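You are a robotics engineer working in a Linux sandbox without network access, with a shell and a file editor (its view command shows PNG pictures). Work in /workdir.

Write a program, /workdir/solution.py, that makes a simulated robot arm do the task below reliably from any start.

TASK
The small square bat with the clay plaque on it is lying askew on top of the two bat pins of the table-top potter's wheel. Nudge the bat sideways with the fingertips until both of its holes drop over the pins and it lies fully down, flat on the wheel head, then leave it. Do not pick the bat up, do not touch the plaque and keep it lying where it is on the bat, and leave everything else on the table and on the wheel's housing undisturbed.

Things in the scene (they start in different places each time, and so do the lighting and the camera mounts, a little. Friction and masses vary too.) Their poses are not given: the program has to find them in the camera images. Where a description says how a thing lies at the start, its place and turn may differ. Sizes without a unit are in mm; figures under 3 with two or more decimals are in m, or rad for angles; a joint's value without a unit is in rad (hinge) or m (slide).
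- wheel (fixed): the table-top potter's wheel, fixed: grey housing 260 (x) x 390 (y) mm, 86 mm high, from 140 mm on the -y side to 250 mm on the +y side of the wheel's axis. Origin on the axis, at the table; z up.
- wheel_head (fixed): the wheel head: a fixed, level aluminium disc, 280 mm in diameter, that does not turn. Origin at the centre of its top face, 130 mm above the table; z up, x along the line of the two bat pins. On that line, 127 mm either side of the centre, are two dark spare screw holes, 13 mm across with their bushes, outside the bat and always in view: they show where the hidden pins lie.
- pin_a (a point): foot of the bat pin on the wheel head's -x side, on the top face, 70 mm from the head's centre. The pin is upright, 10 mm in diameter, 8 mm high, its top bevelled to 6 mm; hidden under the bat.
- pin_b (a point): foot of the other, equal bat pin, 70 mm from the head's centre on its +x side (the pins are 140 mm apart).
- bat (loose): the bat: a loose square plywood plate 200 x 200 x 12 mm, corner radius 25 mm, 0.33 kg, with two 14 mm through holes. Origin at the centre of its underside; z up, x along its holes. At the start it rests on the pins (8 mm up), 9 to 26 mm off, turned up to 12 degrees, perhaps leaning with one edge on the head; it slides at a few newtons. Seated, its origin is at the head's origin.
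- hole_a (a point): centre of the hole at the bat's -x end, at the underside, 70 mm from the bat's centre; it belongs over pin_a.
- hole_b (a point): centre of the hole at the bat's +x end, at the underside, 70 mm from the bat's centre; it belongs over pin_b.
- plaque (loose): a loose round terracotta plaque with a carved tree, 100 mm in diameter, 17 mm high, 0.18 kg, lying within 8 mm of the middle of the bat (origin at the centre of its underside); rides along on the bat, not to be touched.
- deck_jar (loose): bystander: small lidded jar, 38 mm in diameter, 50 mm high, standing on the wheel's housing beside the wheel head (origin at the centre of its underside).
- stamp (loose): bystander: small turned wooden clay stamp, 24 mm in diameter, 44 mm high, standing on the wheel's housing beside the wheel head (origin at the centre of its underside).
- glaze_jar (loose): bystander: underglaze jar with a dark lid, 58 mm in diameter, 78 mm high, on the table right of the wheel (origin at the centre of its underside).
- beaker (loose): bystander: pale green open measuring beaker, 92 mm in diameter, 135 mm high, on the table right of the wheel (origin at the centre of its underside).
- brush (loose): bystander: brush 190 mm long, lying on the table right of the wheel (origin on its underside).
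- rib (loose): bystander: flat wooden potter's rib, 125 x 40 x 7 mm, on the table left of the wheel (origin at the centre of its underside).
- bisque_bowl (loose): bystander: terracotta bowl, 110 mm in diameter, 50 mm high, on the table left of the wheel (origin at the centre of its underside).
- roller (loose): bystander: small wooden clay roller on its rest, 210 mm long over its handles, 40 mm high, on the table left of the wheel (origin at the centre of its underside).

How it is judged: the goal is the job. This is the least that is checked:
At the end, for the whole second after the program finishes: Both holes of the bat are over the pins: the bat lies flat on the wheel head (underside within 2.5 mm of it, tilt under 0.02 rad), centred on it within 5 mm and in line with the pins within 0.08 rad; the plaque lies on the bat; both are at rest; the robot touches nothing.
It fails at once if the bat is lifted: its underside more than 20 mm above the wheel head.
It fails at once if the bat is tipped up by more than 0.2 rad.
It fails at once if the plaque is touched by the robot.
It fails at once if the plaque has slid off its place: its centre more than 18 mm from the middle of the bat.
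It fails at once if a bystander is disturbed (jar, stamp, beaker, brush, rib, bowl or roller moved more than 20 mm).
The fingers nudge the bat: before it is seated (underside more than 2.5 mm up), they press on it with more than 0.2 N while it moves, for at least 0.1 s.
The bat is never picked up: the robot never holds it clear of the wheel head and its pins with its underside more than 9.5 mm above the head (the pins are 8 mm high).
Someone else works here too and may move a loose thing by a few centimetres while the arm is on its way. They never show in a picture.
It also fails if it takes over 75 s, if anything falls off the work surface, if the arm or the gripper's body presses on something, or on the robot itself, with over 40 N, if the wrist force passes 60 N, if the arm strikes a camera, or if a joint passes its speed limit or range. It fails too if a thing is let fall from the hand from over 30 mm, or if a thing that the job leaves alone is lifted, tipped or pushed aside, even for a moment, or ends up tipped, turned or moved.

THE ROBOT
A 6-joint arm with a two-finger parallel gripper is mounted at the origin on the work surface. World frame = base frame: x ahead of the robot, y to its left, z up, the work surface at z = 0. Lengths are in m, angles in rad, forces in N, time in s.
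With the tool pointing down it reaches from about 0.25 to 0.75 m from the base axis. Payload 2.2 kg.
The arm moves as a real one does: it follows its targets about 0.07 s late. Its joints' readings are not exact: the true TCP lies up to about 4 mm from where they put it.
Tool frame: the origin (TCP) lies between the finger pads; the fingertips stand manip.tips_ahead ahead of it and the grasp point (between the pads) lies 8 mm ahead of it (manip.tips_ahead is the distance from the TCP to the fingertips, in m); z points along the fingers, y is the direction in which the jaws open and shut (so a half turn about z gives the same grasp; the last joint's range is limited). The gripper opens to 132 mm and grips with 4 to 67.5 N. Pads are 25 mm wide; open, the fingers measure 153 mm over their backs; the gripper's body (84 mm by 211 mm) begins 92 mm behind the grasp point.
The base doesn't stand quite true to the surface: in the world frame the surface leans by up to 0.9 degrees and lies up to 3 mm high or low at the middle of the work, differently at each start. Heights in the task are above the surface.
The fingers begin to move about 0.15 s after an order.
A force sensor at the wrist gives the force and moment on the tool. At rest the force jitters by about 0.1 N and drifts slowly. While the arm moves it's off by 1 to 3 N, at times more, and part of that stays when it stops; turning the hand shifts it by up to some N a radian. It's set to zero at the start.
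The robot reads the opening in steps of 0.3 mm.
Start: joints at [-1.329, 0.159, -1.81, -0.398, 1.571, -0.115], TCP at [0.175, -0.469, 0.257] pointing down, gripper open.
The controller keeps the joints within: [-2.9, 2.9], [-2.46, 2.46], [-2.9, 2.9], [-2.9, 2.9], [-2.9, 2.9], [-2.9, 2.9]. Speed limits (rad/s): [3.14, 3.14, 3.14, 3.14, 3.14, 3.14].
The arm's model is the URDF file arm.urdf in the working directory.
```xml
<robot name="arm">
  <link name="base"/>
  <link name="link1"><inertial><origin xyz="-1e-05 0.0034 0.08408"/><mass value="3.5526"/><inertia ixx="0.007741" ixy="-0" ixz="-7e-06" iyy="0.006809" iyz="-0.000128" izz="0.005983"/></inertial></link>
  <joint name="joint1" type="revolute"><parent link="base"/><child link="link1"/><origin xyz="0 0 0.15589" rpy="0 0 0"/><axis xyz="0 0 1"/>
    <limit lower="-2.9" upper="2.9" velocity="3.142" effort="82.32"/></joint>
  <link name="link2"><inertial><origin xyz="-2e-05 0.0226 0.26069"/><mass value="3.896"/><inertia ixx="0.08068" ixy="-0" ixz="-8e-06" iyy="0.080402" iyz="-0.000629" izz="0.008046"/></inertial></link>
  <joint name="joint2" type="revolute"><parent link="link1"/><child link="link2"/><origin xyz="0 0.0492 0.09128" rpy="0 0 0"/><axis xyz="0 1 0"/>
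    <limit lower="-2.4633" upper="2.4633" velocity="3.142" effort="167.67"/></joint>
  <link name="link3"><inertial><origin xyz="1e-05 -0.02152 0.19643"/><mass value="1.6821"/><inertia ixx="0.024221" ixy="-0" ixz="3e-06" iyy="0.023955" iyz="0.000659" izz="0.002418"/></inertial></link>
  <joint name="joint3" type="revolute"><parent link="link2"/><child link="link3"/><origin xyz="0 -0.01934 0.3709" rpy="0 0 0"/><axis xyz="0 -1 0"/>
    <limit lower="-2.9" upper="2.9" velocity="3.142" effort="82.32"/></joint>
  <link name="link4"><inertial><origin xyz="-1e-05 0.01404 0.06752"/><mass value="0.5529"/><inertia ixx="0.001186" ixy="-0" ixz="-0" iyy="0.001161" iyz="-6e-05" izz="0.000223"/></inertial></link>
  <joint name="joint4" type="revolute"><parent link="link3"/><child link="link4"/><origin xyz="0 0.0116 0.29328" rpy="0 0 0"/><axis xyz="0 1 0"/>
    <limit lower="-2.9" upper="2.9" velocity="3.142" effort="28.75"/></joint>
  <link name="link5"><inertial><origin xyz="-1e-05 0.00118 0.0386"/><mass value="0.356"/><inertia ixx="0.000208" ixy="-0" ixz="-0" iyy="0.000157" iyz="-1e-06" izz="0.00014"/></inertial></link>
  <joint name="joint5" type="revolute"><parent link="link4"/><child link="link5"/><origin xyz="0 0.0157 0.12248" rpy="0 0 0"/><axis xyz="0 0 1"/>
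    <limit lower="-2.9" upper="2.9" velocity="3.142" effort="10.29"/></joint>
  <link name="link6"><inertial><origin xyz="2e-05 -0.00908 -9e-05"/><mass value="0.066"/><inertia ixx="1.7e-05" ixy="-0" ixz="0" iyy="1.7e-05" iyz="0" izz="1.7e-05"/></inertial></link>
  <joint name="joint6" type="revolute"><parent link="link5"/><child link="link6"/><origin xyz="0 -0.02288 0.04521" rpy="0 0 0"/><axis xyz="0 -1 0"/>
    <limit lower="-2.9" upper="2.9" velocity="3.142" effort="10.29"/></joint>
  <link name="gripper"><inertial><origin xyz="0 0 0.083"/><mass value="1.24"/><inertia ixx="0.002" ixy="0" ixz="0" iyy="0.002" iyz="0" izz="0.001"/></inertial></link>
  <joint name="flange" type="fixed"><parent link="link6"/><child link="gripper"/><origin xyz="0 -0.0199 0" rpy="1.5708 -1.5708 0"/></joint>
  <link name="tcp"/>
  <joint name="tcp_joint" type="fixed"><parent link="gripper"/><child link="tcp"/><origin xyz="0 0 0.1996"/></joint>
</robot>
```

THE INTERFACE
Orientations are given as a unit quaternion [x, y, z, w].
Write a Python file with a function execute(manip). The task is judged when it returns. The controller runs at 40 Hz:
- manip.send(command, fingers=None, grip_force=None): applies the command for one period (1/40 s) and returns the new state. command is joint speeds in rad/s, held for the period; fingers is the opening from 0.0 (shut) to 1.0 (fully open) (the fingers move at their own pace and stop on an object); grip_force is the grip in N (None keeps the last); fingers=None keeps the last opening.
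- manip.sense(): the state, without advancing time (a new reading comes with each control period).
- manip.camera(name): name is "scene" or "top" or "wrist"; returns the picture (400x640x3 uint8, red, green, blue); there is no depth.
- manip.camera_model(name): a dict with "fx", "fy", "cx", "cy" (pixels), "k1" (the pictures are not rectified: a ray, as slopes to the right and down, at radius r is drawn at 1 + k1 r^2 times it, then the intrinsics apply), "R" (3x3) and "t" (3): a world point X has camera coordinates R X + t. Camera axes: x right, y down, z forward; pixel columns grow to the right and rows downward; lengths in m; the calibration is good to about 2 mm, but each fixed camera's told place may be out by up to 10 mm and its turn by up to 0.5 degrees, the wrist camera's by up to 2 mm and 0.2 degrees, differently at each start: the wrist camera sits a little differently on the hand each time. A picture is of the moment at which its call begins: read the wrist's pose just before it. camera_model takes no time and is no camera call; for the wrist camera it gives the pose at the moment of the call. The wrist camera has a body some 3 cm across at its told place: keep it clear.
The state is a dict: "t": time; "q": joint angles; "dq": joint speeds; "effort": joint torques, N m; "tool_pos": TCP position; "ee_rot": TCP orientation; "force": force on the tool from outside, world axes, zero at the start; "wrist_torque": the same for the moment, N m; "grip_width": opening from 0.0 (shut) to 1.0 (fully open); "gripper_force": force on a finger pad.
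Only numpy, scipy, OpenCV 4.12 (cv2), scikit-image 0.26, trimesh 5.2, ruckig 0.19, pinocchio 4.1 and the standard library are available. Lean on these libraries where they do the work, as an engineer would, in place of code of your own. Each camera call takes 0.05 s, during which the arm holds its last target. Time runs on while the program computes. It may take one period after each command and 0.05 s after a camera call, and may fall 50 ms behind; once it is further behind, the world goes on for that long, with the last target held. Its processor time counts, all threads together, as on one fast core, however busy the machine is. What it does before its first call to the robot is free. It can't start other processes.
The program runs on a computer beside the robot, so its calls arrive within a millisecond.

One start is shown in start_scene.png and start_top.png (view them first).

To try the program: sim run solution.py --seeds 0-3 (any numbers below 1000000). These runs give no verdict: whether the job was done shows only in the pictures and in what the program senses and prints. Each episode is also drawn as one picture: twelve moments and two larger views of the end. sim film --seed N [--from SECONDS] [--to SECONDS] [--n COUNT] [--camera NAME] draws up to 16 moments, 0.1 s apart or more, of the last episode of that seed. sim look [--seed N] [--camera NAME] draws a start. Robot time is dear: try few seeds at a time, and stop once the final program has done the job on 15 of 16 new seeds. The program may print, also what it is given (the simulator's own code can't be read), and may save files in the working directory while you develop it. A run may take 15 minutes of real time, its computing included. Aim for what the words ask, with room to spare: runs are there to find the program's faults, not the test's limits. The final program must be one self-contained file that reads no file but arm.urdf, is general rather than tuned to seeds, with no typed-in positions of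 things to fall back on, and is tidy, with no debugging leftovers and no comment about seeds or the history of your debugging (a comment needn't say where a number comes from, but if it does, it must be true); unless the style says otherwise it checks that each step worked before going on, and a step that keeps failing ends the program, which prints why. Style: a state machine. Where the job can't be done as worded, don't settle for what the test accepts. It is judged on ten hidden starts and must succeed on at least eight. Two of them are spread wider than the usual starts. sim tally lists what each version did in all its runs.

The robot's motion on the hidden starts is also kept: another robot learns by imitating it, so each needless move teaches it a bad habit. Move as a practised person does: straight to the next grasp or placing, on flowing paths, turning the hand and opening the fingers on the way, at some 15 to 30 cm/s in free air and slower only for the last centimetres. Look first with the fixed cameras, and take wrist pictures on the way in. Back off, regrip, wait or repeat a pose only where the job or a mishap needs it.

View /workdir/start_scene.png

View /workdir/start_top.png

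```bash
cd /workdir; ls -la; cat arm.urdf; sim --help; sim run --help; sim look --help; sim film --help; nproc; python3 --version
```

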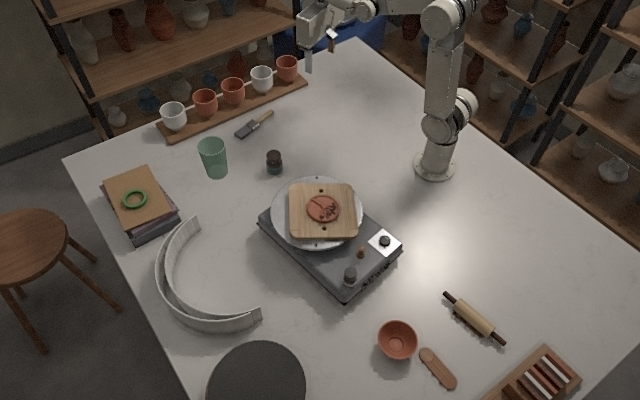

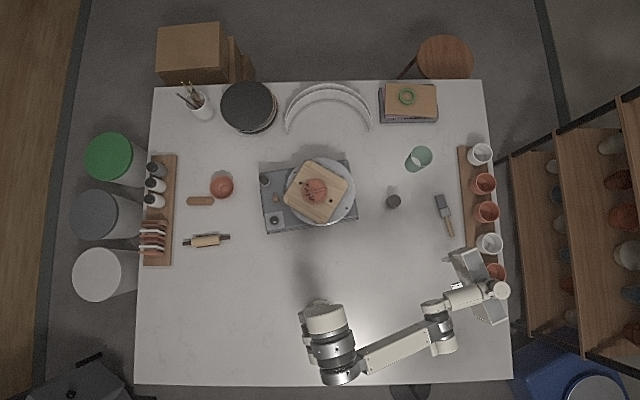

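```text
total 740
drwxr-xr-x  3 agent agent   4096 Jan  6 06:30 .
drwxr-xr-x 23 root  root    4096 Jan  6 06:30 ..
-rw-r--r--  1 agent agent   3021 Jan  1  1970 arm.urdf
drwxr-xr-x  2 agent agent   4096 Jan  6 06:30 pics
-rw-r--r--  1 agent agent 362196 Jan  1  1970 start_scene.png
-rw-r--r--  1 agent agent 375099 Jan  1  1970 start_top.png
<robot name="arm">
  <link name="base"/>
  <link name="link1"><inertial><origin xyz="-1e-05 0.0034 0.08408"/><mass value="3.5526"/><inertia ixx="0.007741" ixy="-0" ixz="-7e-06" iyy="0.006809" iyz="-0.000128" izz="0.005983"/></inertial></link>
  <joint name="joint1" type="revolute"><parent link="base"/><child link="link1"/><origin xyz="0 0 0.15589" rpy="0 0 0"/><axis xyz="0 0 1"/>
    <limit lower="-2.9" upper="2.9" velocity="3.142" effort="82.32"/></joint>
  <link name="link2"><inertial><origin xyz="-2e-05 0.0226 0.26069"/><mass value="3.896"/><inertia ixx="0.08068" ixy="-0" ixz="-8e-06" iyy="0.080402" iyz="-0.000629" izz="0.008046"/></inertial></link>
  <joint name="joint2" type="revolute"><parent link="link1"/><child link="link2"/><origin xyz="0 0.0492 0.09128" rpy="0 0 0"/><axis xyz="0 1 0"/>
    <limit lower="-2.4633" upper="2.4633" velocity="3.142" effort="167.67"/></joint>
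  <link name="link3"><inertial><origin xyz="1e-05 -0.02152 0.19643"/><mass value="1.6821"/><inertia ixx="0.024221" ixy="-0" ixz="3e-06" iyy="0.023955" iyz="0.000659" izz="0.002418"/></inertial></link>
  <joint name="joint3" type="revolute"><parent link="link2"/><child link="link3"/><origin xyz="0 -0.01934 0.3709" rpy="0 0 0"/><axis xyz="0 -1 0"/>
    <limit lower="-2.9" upper="2.9" velocity="3.142" effort="82.32"/></joint>
  <link name="link4"><inertial><origin xyz="-1e-05 0.01404 0.06752"/><mass value="0.5529"/><inertia ixx="0.001186" ixy="-0" ixz="-0" iyy="0.001161" iyz="-6e-05" izz="0.000223"/></inertial></link>
  <joint name="joint4" type="revolute"><parent link="link3"/><child link="link4"/><origin xyz="0 0.0116 0.29328" rpy="0 0 0"/><axis xyz="0 1 0"/>
    <limit lower="-2.9" upper="2.9" velocity="3.142" effort="28.75"/></joint>
  <link name="link5"><inertial><origin xyz="-1e-05 0.00118 0.0386"/><mass value="0.356"/><inertia ixx="0.000208" ixy="-0" ixz="-0" iyy="0.000157" iyz="-1e-06" izz="0.00014"/></inertial></link>
  <joint name="joint5" type="revolute"><parent link="link4"/><child link="link5"/><origin xyz="0 0.0157 0.12248" rpy="0 0 0"/><axis xyz="0 0 1"/>
    <limit lower="-2.9" upper="2.9" velocity="3.142" effort="10.29"/></joint>
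  <link name="link6"><inertial><origin xyz="2e-05 -0.00908 -9e-05"/><mass value="0.066"/><inertia ixx="1.7e-05" ixy="-0" ixz="0" iyy="1.7e-05" iyz="0" izz="1.7e-05"/></inertial></link>
  <joint name="joint6" type="revolute"><parent link="link5"/><child link="link6"/><origin xyz="0 -0.02288 0.04521" rpy="0 0 0"/><axis xyz="0 -1 0"/>
    <limit lower="-2.9" upper="2.9" velocity="3.142" effort="10.29"/></joint>
  <link name="gripper"><inertial><origin xyz="0 0 0.083"/><mass value="1.24"/><inertia ixx="0.002" ixy="0" ixz="0" iyy="0.002" iyz="0" izz="0.001"/></inertial></link>
  <joint name="flange" type="fixed"><parent link="link6"/><child link="gripper"/><origin xyz="0 -0.0199 0" rpy="1.5708 -1.5708 0"/></joint>
  <link name="tcp"/>
  <joint name="tcp_joint" type="fixed"><parent link="gripper"/><child link="tcp"/><origin xyz="0 0 0.1996"/></joint>
</robot>usage: sim [-h] {run,look,film,tally} ...

positional arguments:
  {run,look,film,tally}

options:
  -h, --help            show this help message and exit
usage: sim run [-h] [--seeds SEEDS] [--film] program

positional arguments:
  program

options:
  -h, --help     show this help message and exit
  --seeds SEEDS
  --film
usage: sim look [-h] [--seed SEED] [--camera CAMERA]

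options:
  -h, --help       show this help message and exit
  --seed SEED
  --camera CAMERA
usage: sim film [-h] [--seed SEED] [--from START] [--to STOP] [--n N]
                [--camera CAMERA]

options:
  -h, --help       show this help message and exit
  --seed SEED
  --from START
  --to STOP
  --n N
  --camera CAMERA
4
Python 3.13.15
```

```bash
cd /workdir; ls pics; cat > probe.py <<'E'
import numpy as np, cv2, pickle, time
def execute(manip):
    s=manip.sense(); print(s); print([a for a in dir(manip) if not a.startswith('_')], manip.tips_ahead)
    d={}
    for n in ['scene','top','wrist']:
        m=manip.camera_model(n); im=manip.camera(n); print(n,m); d[n]=(m,im)
        R=np.array(m['R']);print('C',-R.T@np.array(m['t']))
    d['s']=s
    pickle.dump(d,open('probe_%d.pkl'%(time.time()*1000),'wb'))
E
sim run probe.py --seeds 0; ls . pics
```

```bash
cd /workdir; python3 -c "
import cv2,numpy as np
a=cv2.imread('start_scene.png')[160:310,240:420];b=cv2.imread('start_top.png')[120:270,230:410]
cv2.imwrite('z.png',cv2.resize(np.hstack([a,b]),None,fx=5,fy=5,interpolation=cv2.INTER_CUBIC))"
```

View /workdir/z.png

```text
seed 0: ran (1.45 s)
  peaks (forces smoothed over 0.04 s; joint_speed as a share of its limit): {'wrist_N': 0.01, 'joint_speed': 0.0}
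  printed:
    {'t': 0.0, 'q': array([-1.32860622,  0.1594443 , -1.81062762, -0.39713012,  1.57079946,
           -0.11462811]), 'dq': array([ 0.00070689, -0.00042415, -0.00066648, -0.00058944, -0.00089392,
            0.00015116]), 'effort': array([-4.33277454e-02, -2.25557469e+01,  1.18307001e+01, -3.01707358e+00,
           -2.09255038e-03,  6.83864981e-03]), 'tool_pos': array([ 0.17451234, -0.46807626,  0.25661327]), 'ee_rot': array([ 8.21368699e-01, -5.70396624e-01, -8.04308084e-04, -7.09824911e-04]), 'force': array([0., 0., 0.]), 'wrist_torque': array([-3.24566077e-05, -4.56674840e-04,  2.76247360e-04]), 'gripper_force': 0.0, 'grip_width': 0.999546690843155}
    ['PlanningError', 'camera', 'camera_model', 'send', 'sense', 'tips_ahead'] 0.019
    scene {'fx': 471.8689644705984, 'fy': 471.8689644705984, 'cx': 321.8166425977833, 'cy': 202.1455593789851, 'k1': 0.04645944866932385, 'R': array([[-0.80324827,  0.59543185,  0.0159101 ],
           [ 0.47552652,  0.65712154, -0.58486392],
           [-0.35870148, -0.46222525, -0.81097538]]), 't': array([ 0.3728218 , -0.1608814 ,  1.71780405])}
    C [0.99215069 0.67774106 1.29307143]
    top {'fx': 301.65049767832903, 'fy': 301.65049767832903, 'cx': 319.07764309012595, 'cy': 195.0617289291018, 'k1': -0.05737679152052043, 'R': array([[-0.01015974, -0.99992406, -0.00697551],
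           [-0.98800553,  0.01111308, -0.15401807],
           [ 0.15408389,  0.00532706, -0.98804341]]), 't': array([-0.01199024,  0.50191194,  1.23475821])}
    C [ 0.3055136  -0.02414474  1.29721458]
    wrist {'fx': 333.6424479981776, 'fy': 333.6424479981776, 'cx': 319.9786749827655, 'cy': 197.6651556616614, 'k1': 0.02268339995429659, 'R': array([[-9.36926839e-01, -3.49525346e-01,  3.60977253e-04],
           [-3.40496148e-01,  9.12955706e-01,  2.24887199e-01],
           [-7.89333323e-02,  2.10579941e-01, -9.74384738e-01]]), 't': array([0.0070989 , 0.45801912, 0.55367171])}
    C [ 0.20630805 -0.53226208  0.43648406]
1 run
.:
arm.urdf
pics
probe.py
probe_1799217069334.pkl
start_scene.png
start_top.png

pics:
```

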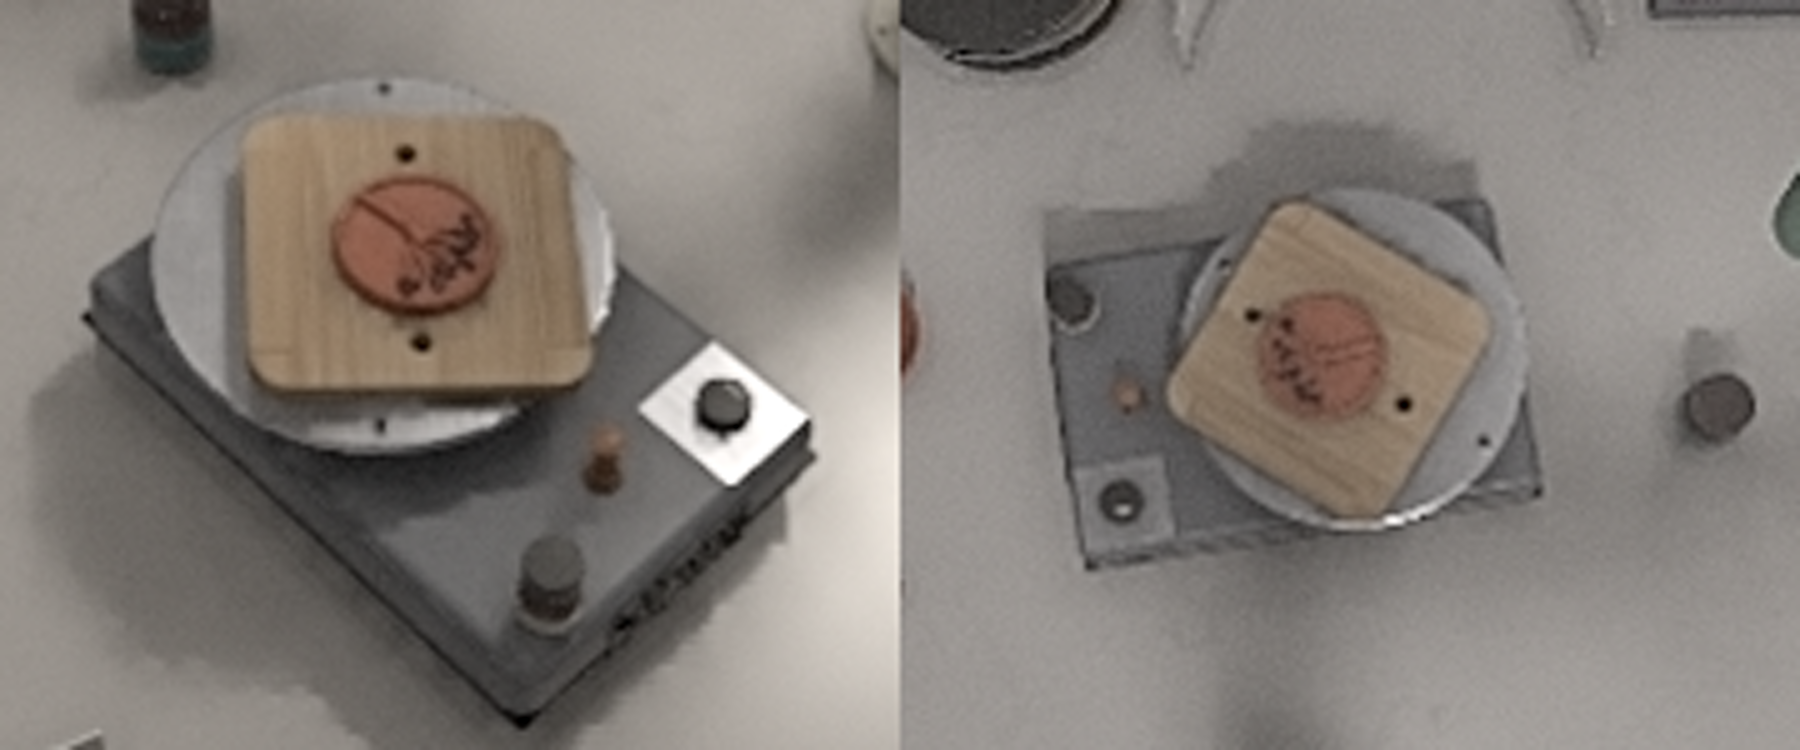

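```bash
cd /workdir; python3 -c "
import pickle,glob,cv2
d=pickle.load(open(glob.glob('probe_*.pkl')[0],'rb'))
cv2.imwrite('z.png',cv2.resize(d['wrist'][1][...,::-1],None,fx=2,fy=2))"; for s in 1 2 3 4 5 6 7 8; do sim look --seed $s --camera top; done; ls pics; sim tally
```

View /workdir/z.png

```text
picture: /workdir/pics/look_1.png
picture: /workdir/pics/look_2.png
picture: /workdir/pics/look_3.png
picture: /workdir/pics/look_4.png
picture: /workdir/pics/look_5.png
picture: /workdir/pics/look_6.png
picture: /workdir/pics/look_7.png
picture: /workdir/pics/look_8.png
look_1.png
look_2.png
look_3.png
look_4.png
look_5.png
look_6.png
look_7.png
look_8.png
version 1, probe.py: 1 runs, on seeds 0; peak wrist force 0 N, highest fall 0 mm, largest shift of a thing to be left alone 0 mm
The program as it stands hasn't run.
```

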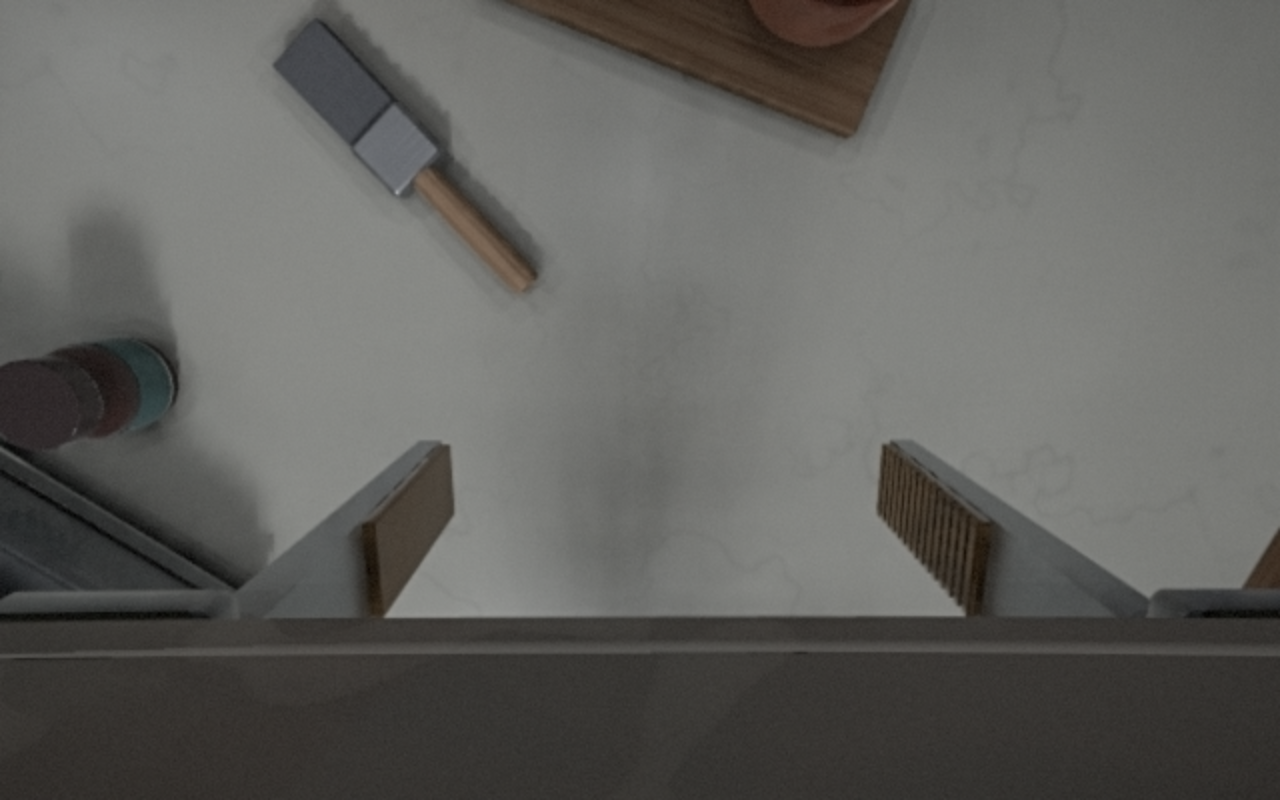

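```bash
cd /workdir; python3 -c "
import cv2,numpy as np
ims=[cv2.imread(f'pics/look_{i}.png') for i in range(1,9)];print(ims[0].shape)
s=ims[0].shape[1]/640
c=[cv2.resize(i[int(100*s):int(280*s),int(220*s):int(420*s)],(500,450),interpolation=cv2.INTER_CUBIC) for i in ims]
cv2.imwrite('z.png',np.vstack([np.hstack(c[:4]),np.hstack(c[4:])]))"
```

View /workdir/z.png

```text
(400, 640, 3)
```

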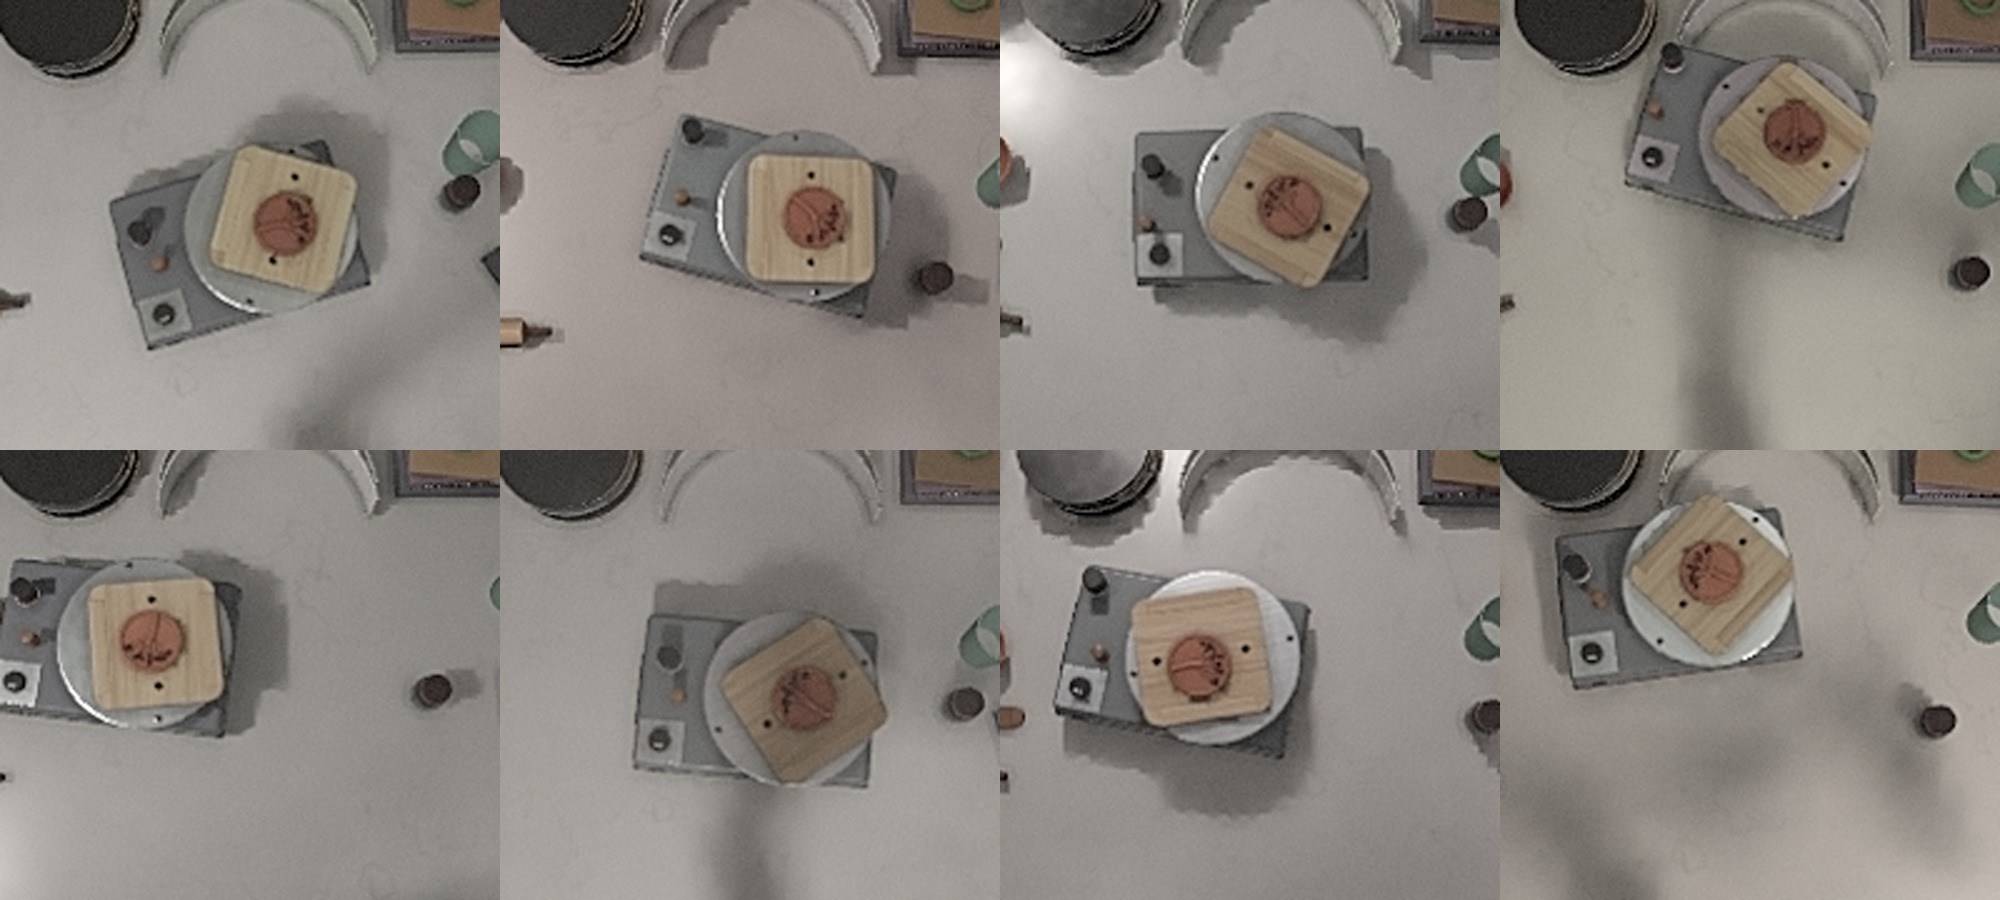

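```bash
cd /workdir; mkdir -p dev data; mv probe* dev/; cat > dev/coarse.py <<'E'
import numpy as np, cv2
from scipy import ndimage
HEAD_Z=0.130
class View:
    def __init__(s,m,im):
        s.R=np.array(m['R']);s.t=np.array(m['t']);s.m=m;s.im=im
        s.C=-s.R.T@s.t
    def project(s,X):
        c=X@s.R.T+s.t; m=s.m
        n=c[...,:2]/c[...,2:]
        n=n*(1+m['k1']*(n*n).sum(-1,keepdims=True))
        return n*[m['fx'],m['fy']]+[m['cx'],m['cy']]
    def sample(s,img,uv):
        uv=uv.astype(np.float32)
        return cv2.remap(img,uv[...,0],uv[...,1],cv2.INTER_LINEAR,borderMode=cv2.BORDER_REPLICATE)
    def plan(s,x,y,z):
        X,Y=np.meshgrid(x,y,indexing='ij')
        return s.sample(s.im,s.project(np.stack([X,Y,np.full_like(X,z)],-1))).astype(np.float32)
def coarse(v):
    st=0.004
    x=np.arange(0.15,0.95,st);y=np.arange(-0.45,0.45,st)
    p=v.plan(x,y,HEAD_Z+0.02)+4
    L=np.log(p);L-=np.median(L.reshape(-1,3),0)
    rg=L[...,0]-L[...,1];gb=L[...,1]-L[...,2]
    wood=((gb>0.12)&(rg>0.03)&(rg<0.3)).astype(np.float32);clay=(rg>0.3).astype(np.float32)
    g=np.arange(-35,36)*st;r=np.hypot(*np.meshgrid(g,g))
    f=lambda a,k:cv2.filter2D(a,-1,(k/k.sum()).astype(np.float32))
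    sc=f(clay,r<0.045)*f(wood,(r>0.06)&(r<0.095))
    i,j=np.unravel_index(sc.argmax(),sc.shape)
    lab,_=ndimage.label(ndimage.binary_opening(ndimage.binary_fill_holes(ndimage.binary_closing((wood+clay)>0)),iterations=3))
    pts=np.argwhere(lab==lab[i,j])
    (ci,cj),(w,h),a=cv2.minAreaRect(pts.astype(np.float32))
    c=np.array([x[0]+ci*st,y[0]+cj*st]);a=np.radians(a)
    return c,a,sc.max(),w*st,h*st,rg,gb
if __name__=='__main__':
    import pickle,glob
    d=pickle.load(open(glob.glob('dev/probe_*.pkl')[0],'rb'))
    o=[]
    for im in [d['top'][1]]+[cv2.imread(f'pics/look_{i}.png')[...,::-1].copy() for i in range(1,9)]:
        r=coarse(View(d['top'][0],im));print(r[:5]);o.append(np.vstack([r[5],r[6]]))
    print(coarse(View(*d['scene']))[:5])
    cv2.imwrite('z.png',np.hstack(o)*400+50)
E
python3 dev/coarse.py
```

View /workdir/z.png

```text
(array([ 0.52931598, -0.10408923]), np.float64(0.9151006998080051), np.float32(0.5383159), 0.18120603942871094, 0.17705999755859375)
(array([ 0.51658466, -0.0725231 ]), np.float64(1.304544266811189), np.float32(0.84038025), 0.17891981506347657, 0.18523464965820313)
(array([ 0.514, -0.114]), np.float64(1.5707963267948966), np.float32(0.75234854), 0.176, 0.184)
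(array([ 0.53249234, -0.08313843]), np.float64(1.0516501568021284), np.float32(0.7921925), 0.19696713256835938, 0.18803663635253906)
(array([ 0.64460031, -0.08901141]), np.float64(0.8139618976690932), np.float32(0.8191481), 0.17884523010253905, 0.1759371795654297)
(array([0.56076947, 0.12761261]), np.float64(0.07393903910906481), np.float32(0.6893012), 0.1809856414794922, 0.18216758728027344)
(array([ 0.548, -0.002]), np.float64(1.5707963267948966), np.float32(0.104156904), 0.896, 0.796)
(array([0.51379367, 0.0527023 ]), np.float64(0.1206236704516654), np.float32(0.42331204), 0.12177534484863281, 0.1760447998046875)
(array([0.67100006, 0.03700003]), np.float64(0.7853981633974483), np.float32(0.5276565), 0.18667616271972656, 0.17253405761718751)
(array([ 0.51033572, -0.09968433]), np.float64(0.9197196198236113), np.float32(0.4455614), 0.18681282043457031, 0.18560073852539063)
[ WARN:0@0.800] global loadsave.cpp:1063 imwrite_ Unsupported depth image for selected encoder is fallbacked to CV_8U.
```

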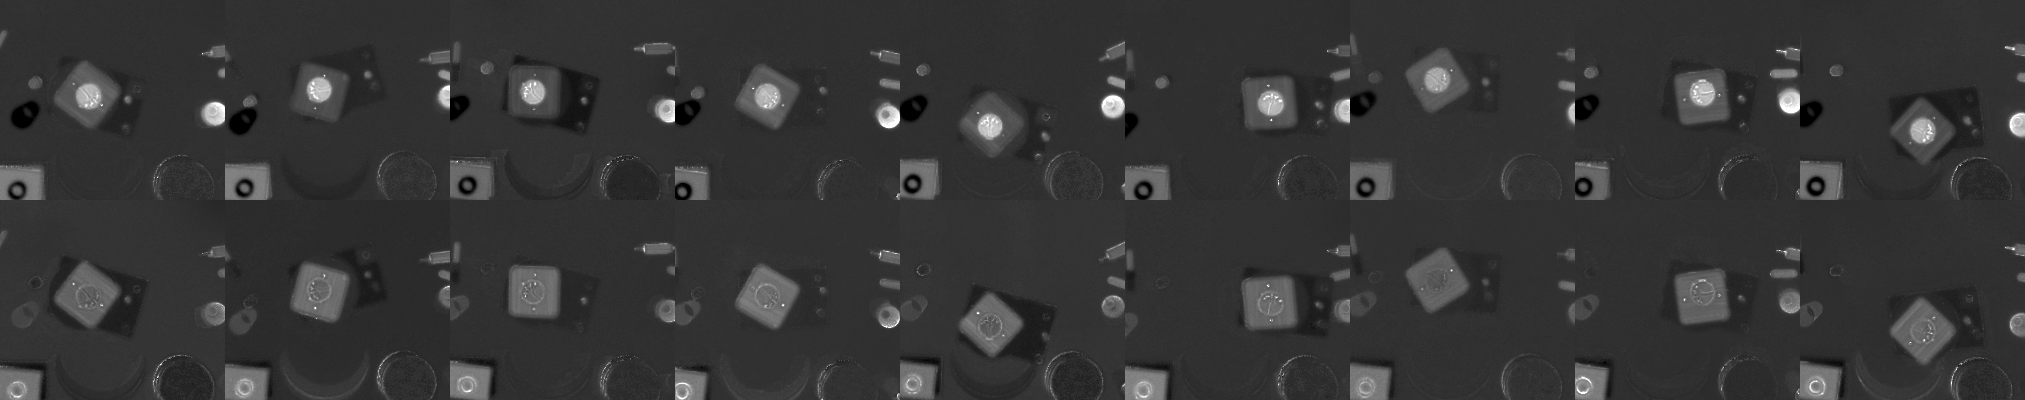

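```bash
cd /workdir; cat > dev/collect.py <<'E'
import numpy as np, cv2, pickle, time, pinocchio as pin
from scipy.spatial.transform import Rotation as Rot
HEAD_Z=0.130
class View:
    def __init__(s,m,im):
        s.R=np.array(m['R']);s.t=np.array(m['t']);s.m=m;s.im=im
    def project(s,X):
        c=X@s.R.T+s.t; m=s.m
        n=c[...,:2]/c[...,2:]
        n=n*(1+m['k1']*(n*n).sum(-1,keepdims=True))
        return n*[m['fx'],m['fy']]+[m['cx'],m['cy']]
    def plan(s,x,y,z):
        X,Y=np.meshgrid(x,y,indexing='ij');uv=s.project(np.stack([X,Y,np.full_like(X,z)],-1)).astype(np.float32)
        return cv2.remap(s.im,uv[...,0],uv[...,1],cv2.INTER_LINEAR,borderMode=cv2.BORDER_REPLICATE).astype(np.float32)
def coarse(v):
    st=0.004
    x=np.arange(0.15,0.95,st);y=np.arange(-0.45,0.45,st)
    L=np.log(v.plan(x,y,HEAD_Z+0.02)+10);w=L[...,0]-L[...,2]
    g=np.arange(-35,36)*st;X,Y=np.meshgrid(g,g,indexing='ij');best=(-1,)
    for a in np.radians(np.arange(0,90,5)):
        u=np.abs(X*np.cos(a)+Y*np.sin(a));t=np.abs(-X*np.sin(a)+Y*np.cos(a))
        T=(np.hypot(np.maximum(u-.075,0),np.maximum(t-.075,0))<.025)+0.7*(np.hypot(X,Y)<.05)
        r=cv2.matchTemplate(w,T.astype(np.float32),cv2.TM_CCOEFF_NORMED);i,j=np.unravel_index(r.argmax(),r.shape)
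        best=max(best,(r.max(),x[i+35],y[j+35],a))
    return best
model=pin.buildModelFromUrdf('arm.urdf');data=model.createData();fid=model.getFrameId('tcp')
def ik(p,h,q):
    R=np.array([[np.cos(h),np.sin(h),0],[np.sin(h),-np.cos(h),0],[0,0,-1]])
    q=q.copy()
    for _ in range(60):
        J=pin.computeFrameJacobian(model,data,q,fid,pin.LOCAL_WORLD_ALIGNED);pin.framesForwardKinematics(model,data,q);M=data.oMf[fid]
        e=np.r_[p-M.translation,pin.log3(R@M.rotation.T)]
        if np.abs(e).max()<1e-6:break
        d=np.linalg.solve(J.T@J+1e-5*np.eye(6),J.T@e);q+=d*min(1,0.3/np.abs(d).max())
    return q
def execute(manip):
    d={'w':[],'log':[]}
    for n in ['scene','top']: d[n]=(manip.camera_model(n),manip.camera(n))
    sc,x,y,a=coarse(View(*d['top']));print(sc,x,y,a)
    qc=manip.sense()['q'].copy();cur=np.r_[manip.sense()['tool_pos'],qc[0]-qc[5]]
    def shot():
        s=manip.sense();d['w'].append((manip.camera_model('wrist'),manip.camera('wrist'),s))
    def go(goal,T,shots=()):
        nonlocal qc,cur
        n=int(T*40)
        for k in range(1,n+1):
            u=k/n;u=u**3*(10-15*u+6*u*u);p=cur+(goal-cur)*u
            q=ik(p[:3],p[3],qc);s=manip.send((q-qc)*40);qc=q;d['log'].append((qc,s))
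            if k in shots: shot()
        cur=goal
    h=min([a-np.pi/2,a],key=lambda h:abs(h+0.5));n=np.array([np.cos(h),np.sin(h)])
    go(np.r_[np.array([x,y])-0.125*n,0.30,h],2.6,(70,85));shot()
    go(np.r_[np.array([x,y])-0.135*n,0.165,h],1.4,(20,35))
    for _ in range(6): manip.send(np.zeros(6))
    shot()
    d['scene2']=(manip.camera_model('scene'),manip.camera('scene'))
    pickle.dump(d,open('data/c_%d.pkl'%(time.time()*1000),'wb'))
E
sim run dev/collect.py --seeds 1-6; ls data pics
```

```text
seed 1: ran (5.9 s)
  peaks (forces smoothed over 0.04 s; joint_speed as a share of its limit): {'wrist_N': 3.67, 'joint_speed': 0.3}
  printed:
    0.9271716 0.5060000000000003 -0.05399999999999966 1.3089969389957472
seed 2: ran (5.9 s)
  peaks (forces smoothed over 0.04 s; joint_speed as a share of its limit): {'wrist_N': 3.05, 'joint_speed': 0.23}
  printed:
    0.930997 0.5220000000000004 -0.11799999999999972 0.0
seed 3: ran (5.9 s)
  peaks (forces smoothed over 0.04 s; joint_speed as a share of its limit): {'wrist_N': 3.8, 'joint_speed': 0.32}
  printed:
    0.9499243 0.5140000000000003 -0.05799999999999966 1.0471975511965976
seed 4: ran (5.9 s)
  peaks (forces smoothed over 0.04 s; joint_speed as a share of its limit): {'wrist_N': 4.39, 'joint_speed': 0.33}
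  printed:
    0.9339363 0.6500000000000005 -0.06599999999999967 0.8726646259971648
seed 5: ran (5.9 s)
  peaks (forces smoothed over 0.04 s; joint_speed as a share of its limit): {'wrist_N': 4.58, 'joint_speed': 0.42}
  printed:
    0.93061656 0.5500000000000004 0.1300000000000005 0.08726646259971647
seed 6: ran (5.9 s)
  peaks (forces smoothed over 0.04 s; joint_speed as a share of its limit): {'wrist_N': 3.77, 'joint_speed': 0.31}
  printed:
    0.9609647 0.4740000000000003 -0.1059999999999997 0.6108652381980153
seed 1 drawn, picture: /workdir/pics/film_7_1.png
seed 2 drawn, picture: /workdir/pics/film_7_2.png
seed 3 drawn, picture: /workdir/pics/film_7_3.png
seed 4 drawn, picture: /workdir/pics/film_7_4.png
seed 5 drawn, picture: /workdir/pics/film_7_5.png
seed 6 drawn, picture: /workdir/pics/film_7_6.png
6 run
data:
c_1799217349896.pkl
c_1799217350730.pkl
c_1799217350731.pkl
c_1799217352972.pkl
c_1799217361231.pkl
c_1799217364542.pkl

pics:
film_7_1.png
film_7_2.png
film_7_3.png
film_7_4.png
film_7_5.png
film_7_6.png
look_1.png
look_2.png
look_3.png
look_4.png
look_5.png
look_6.png
look_7.png
look_8.png
```

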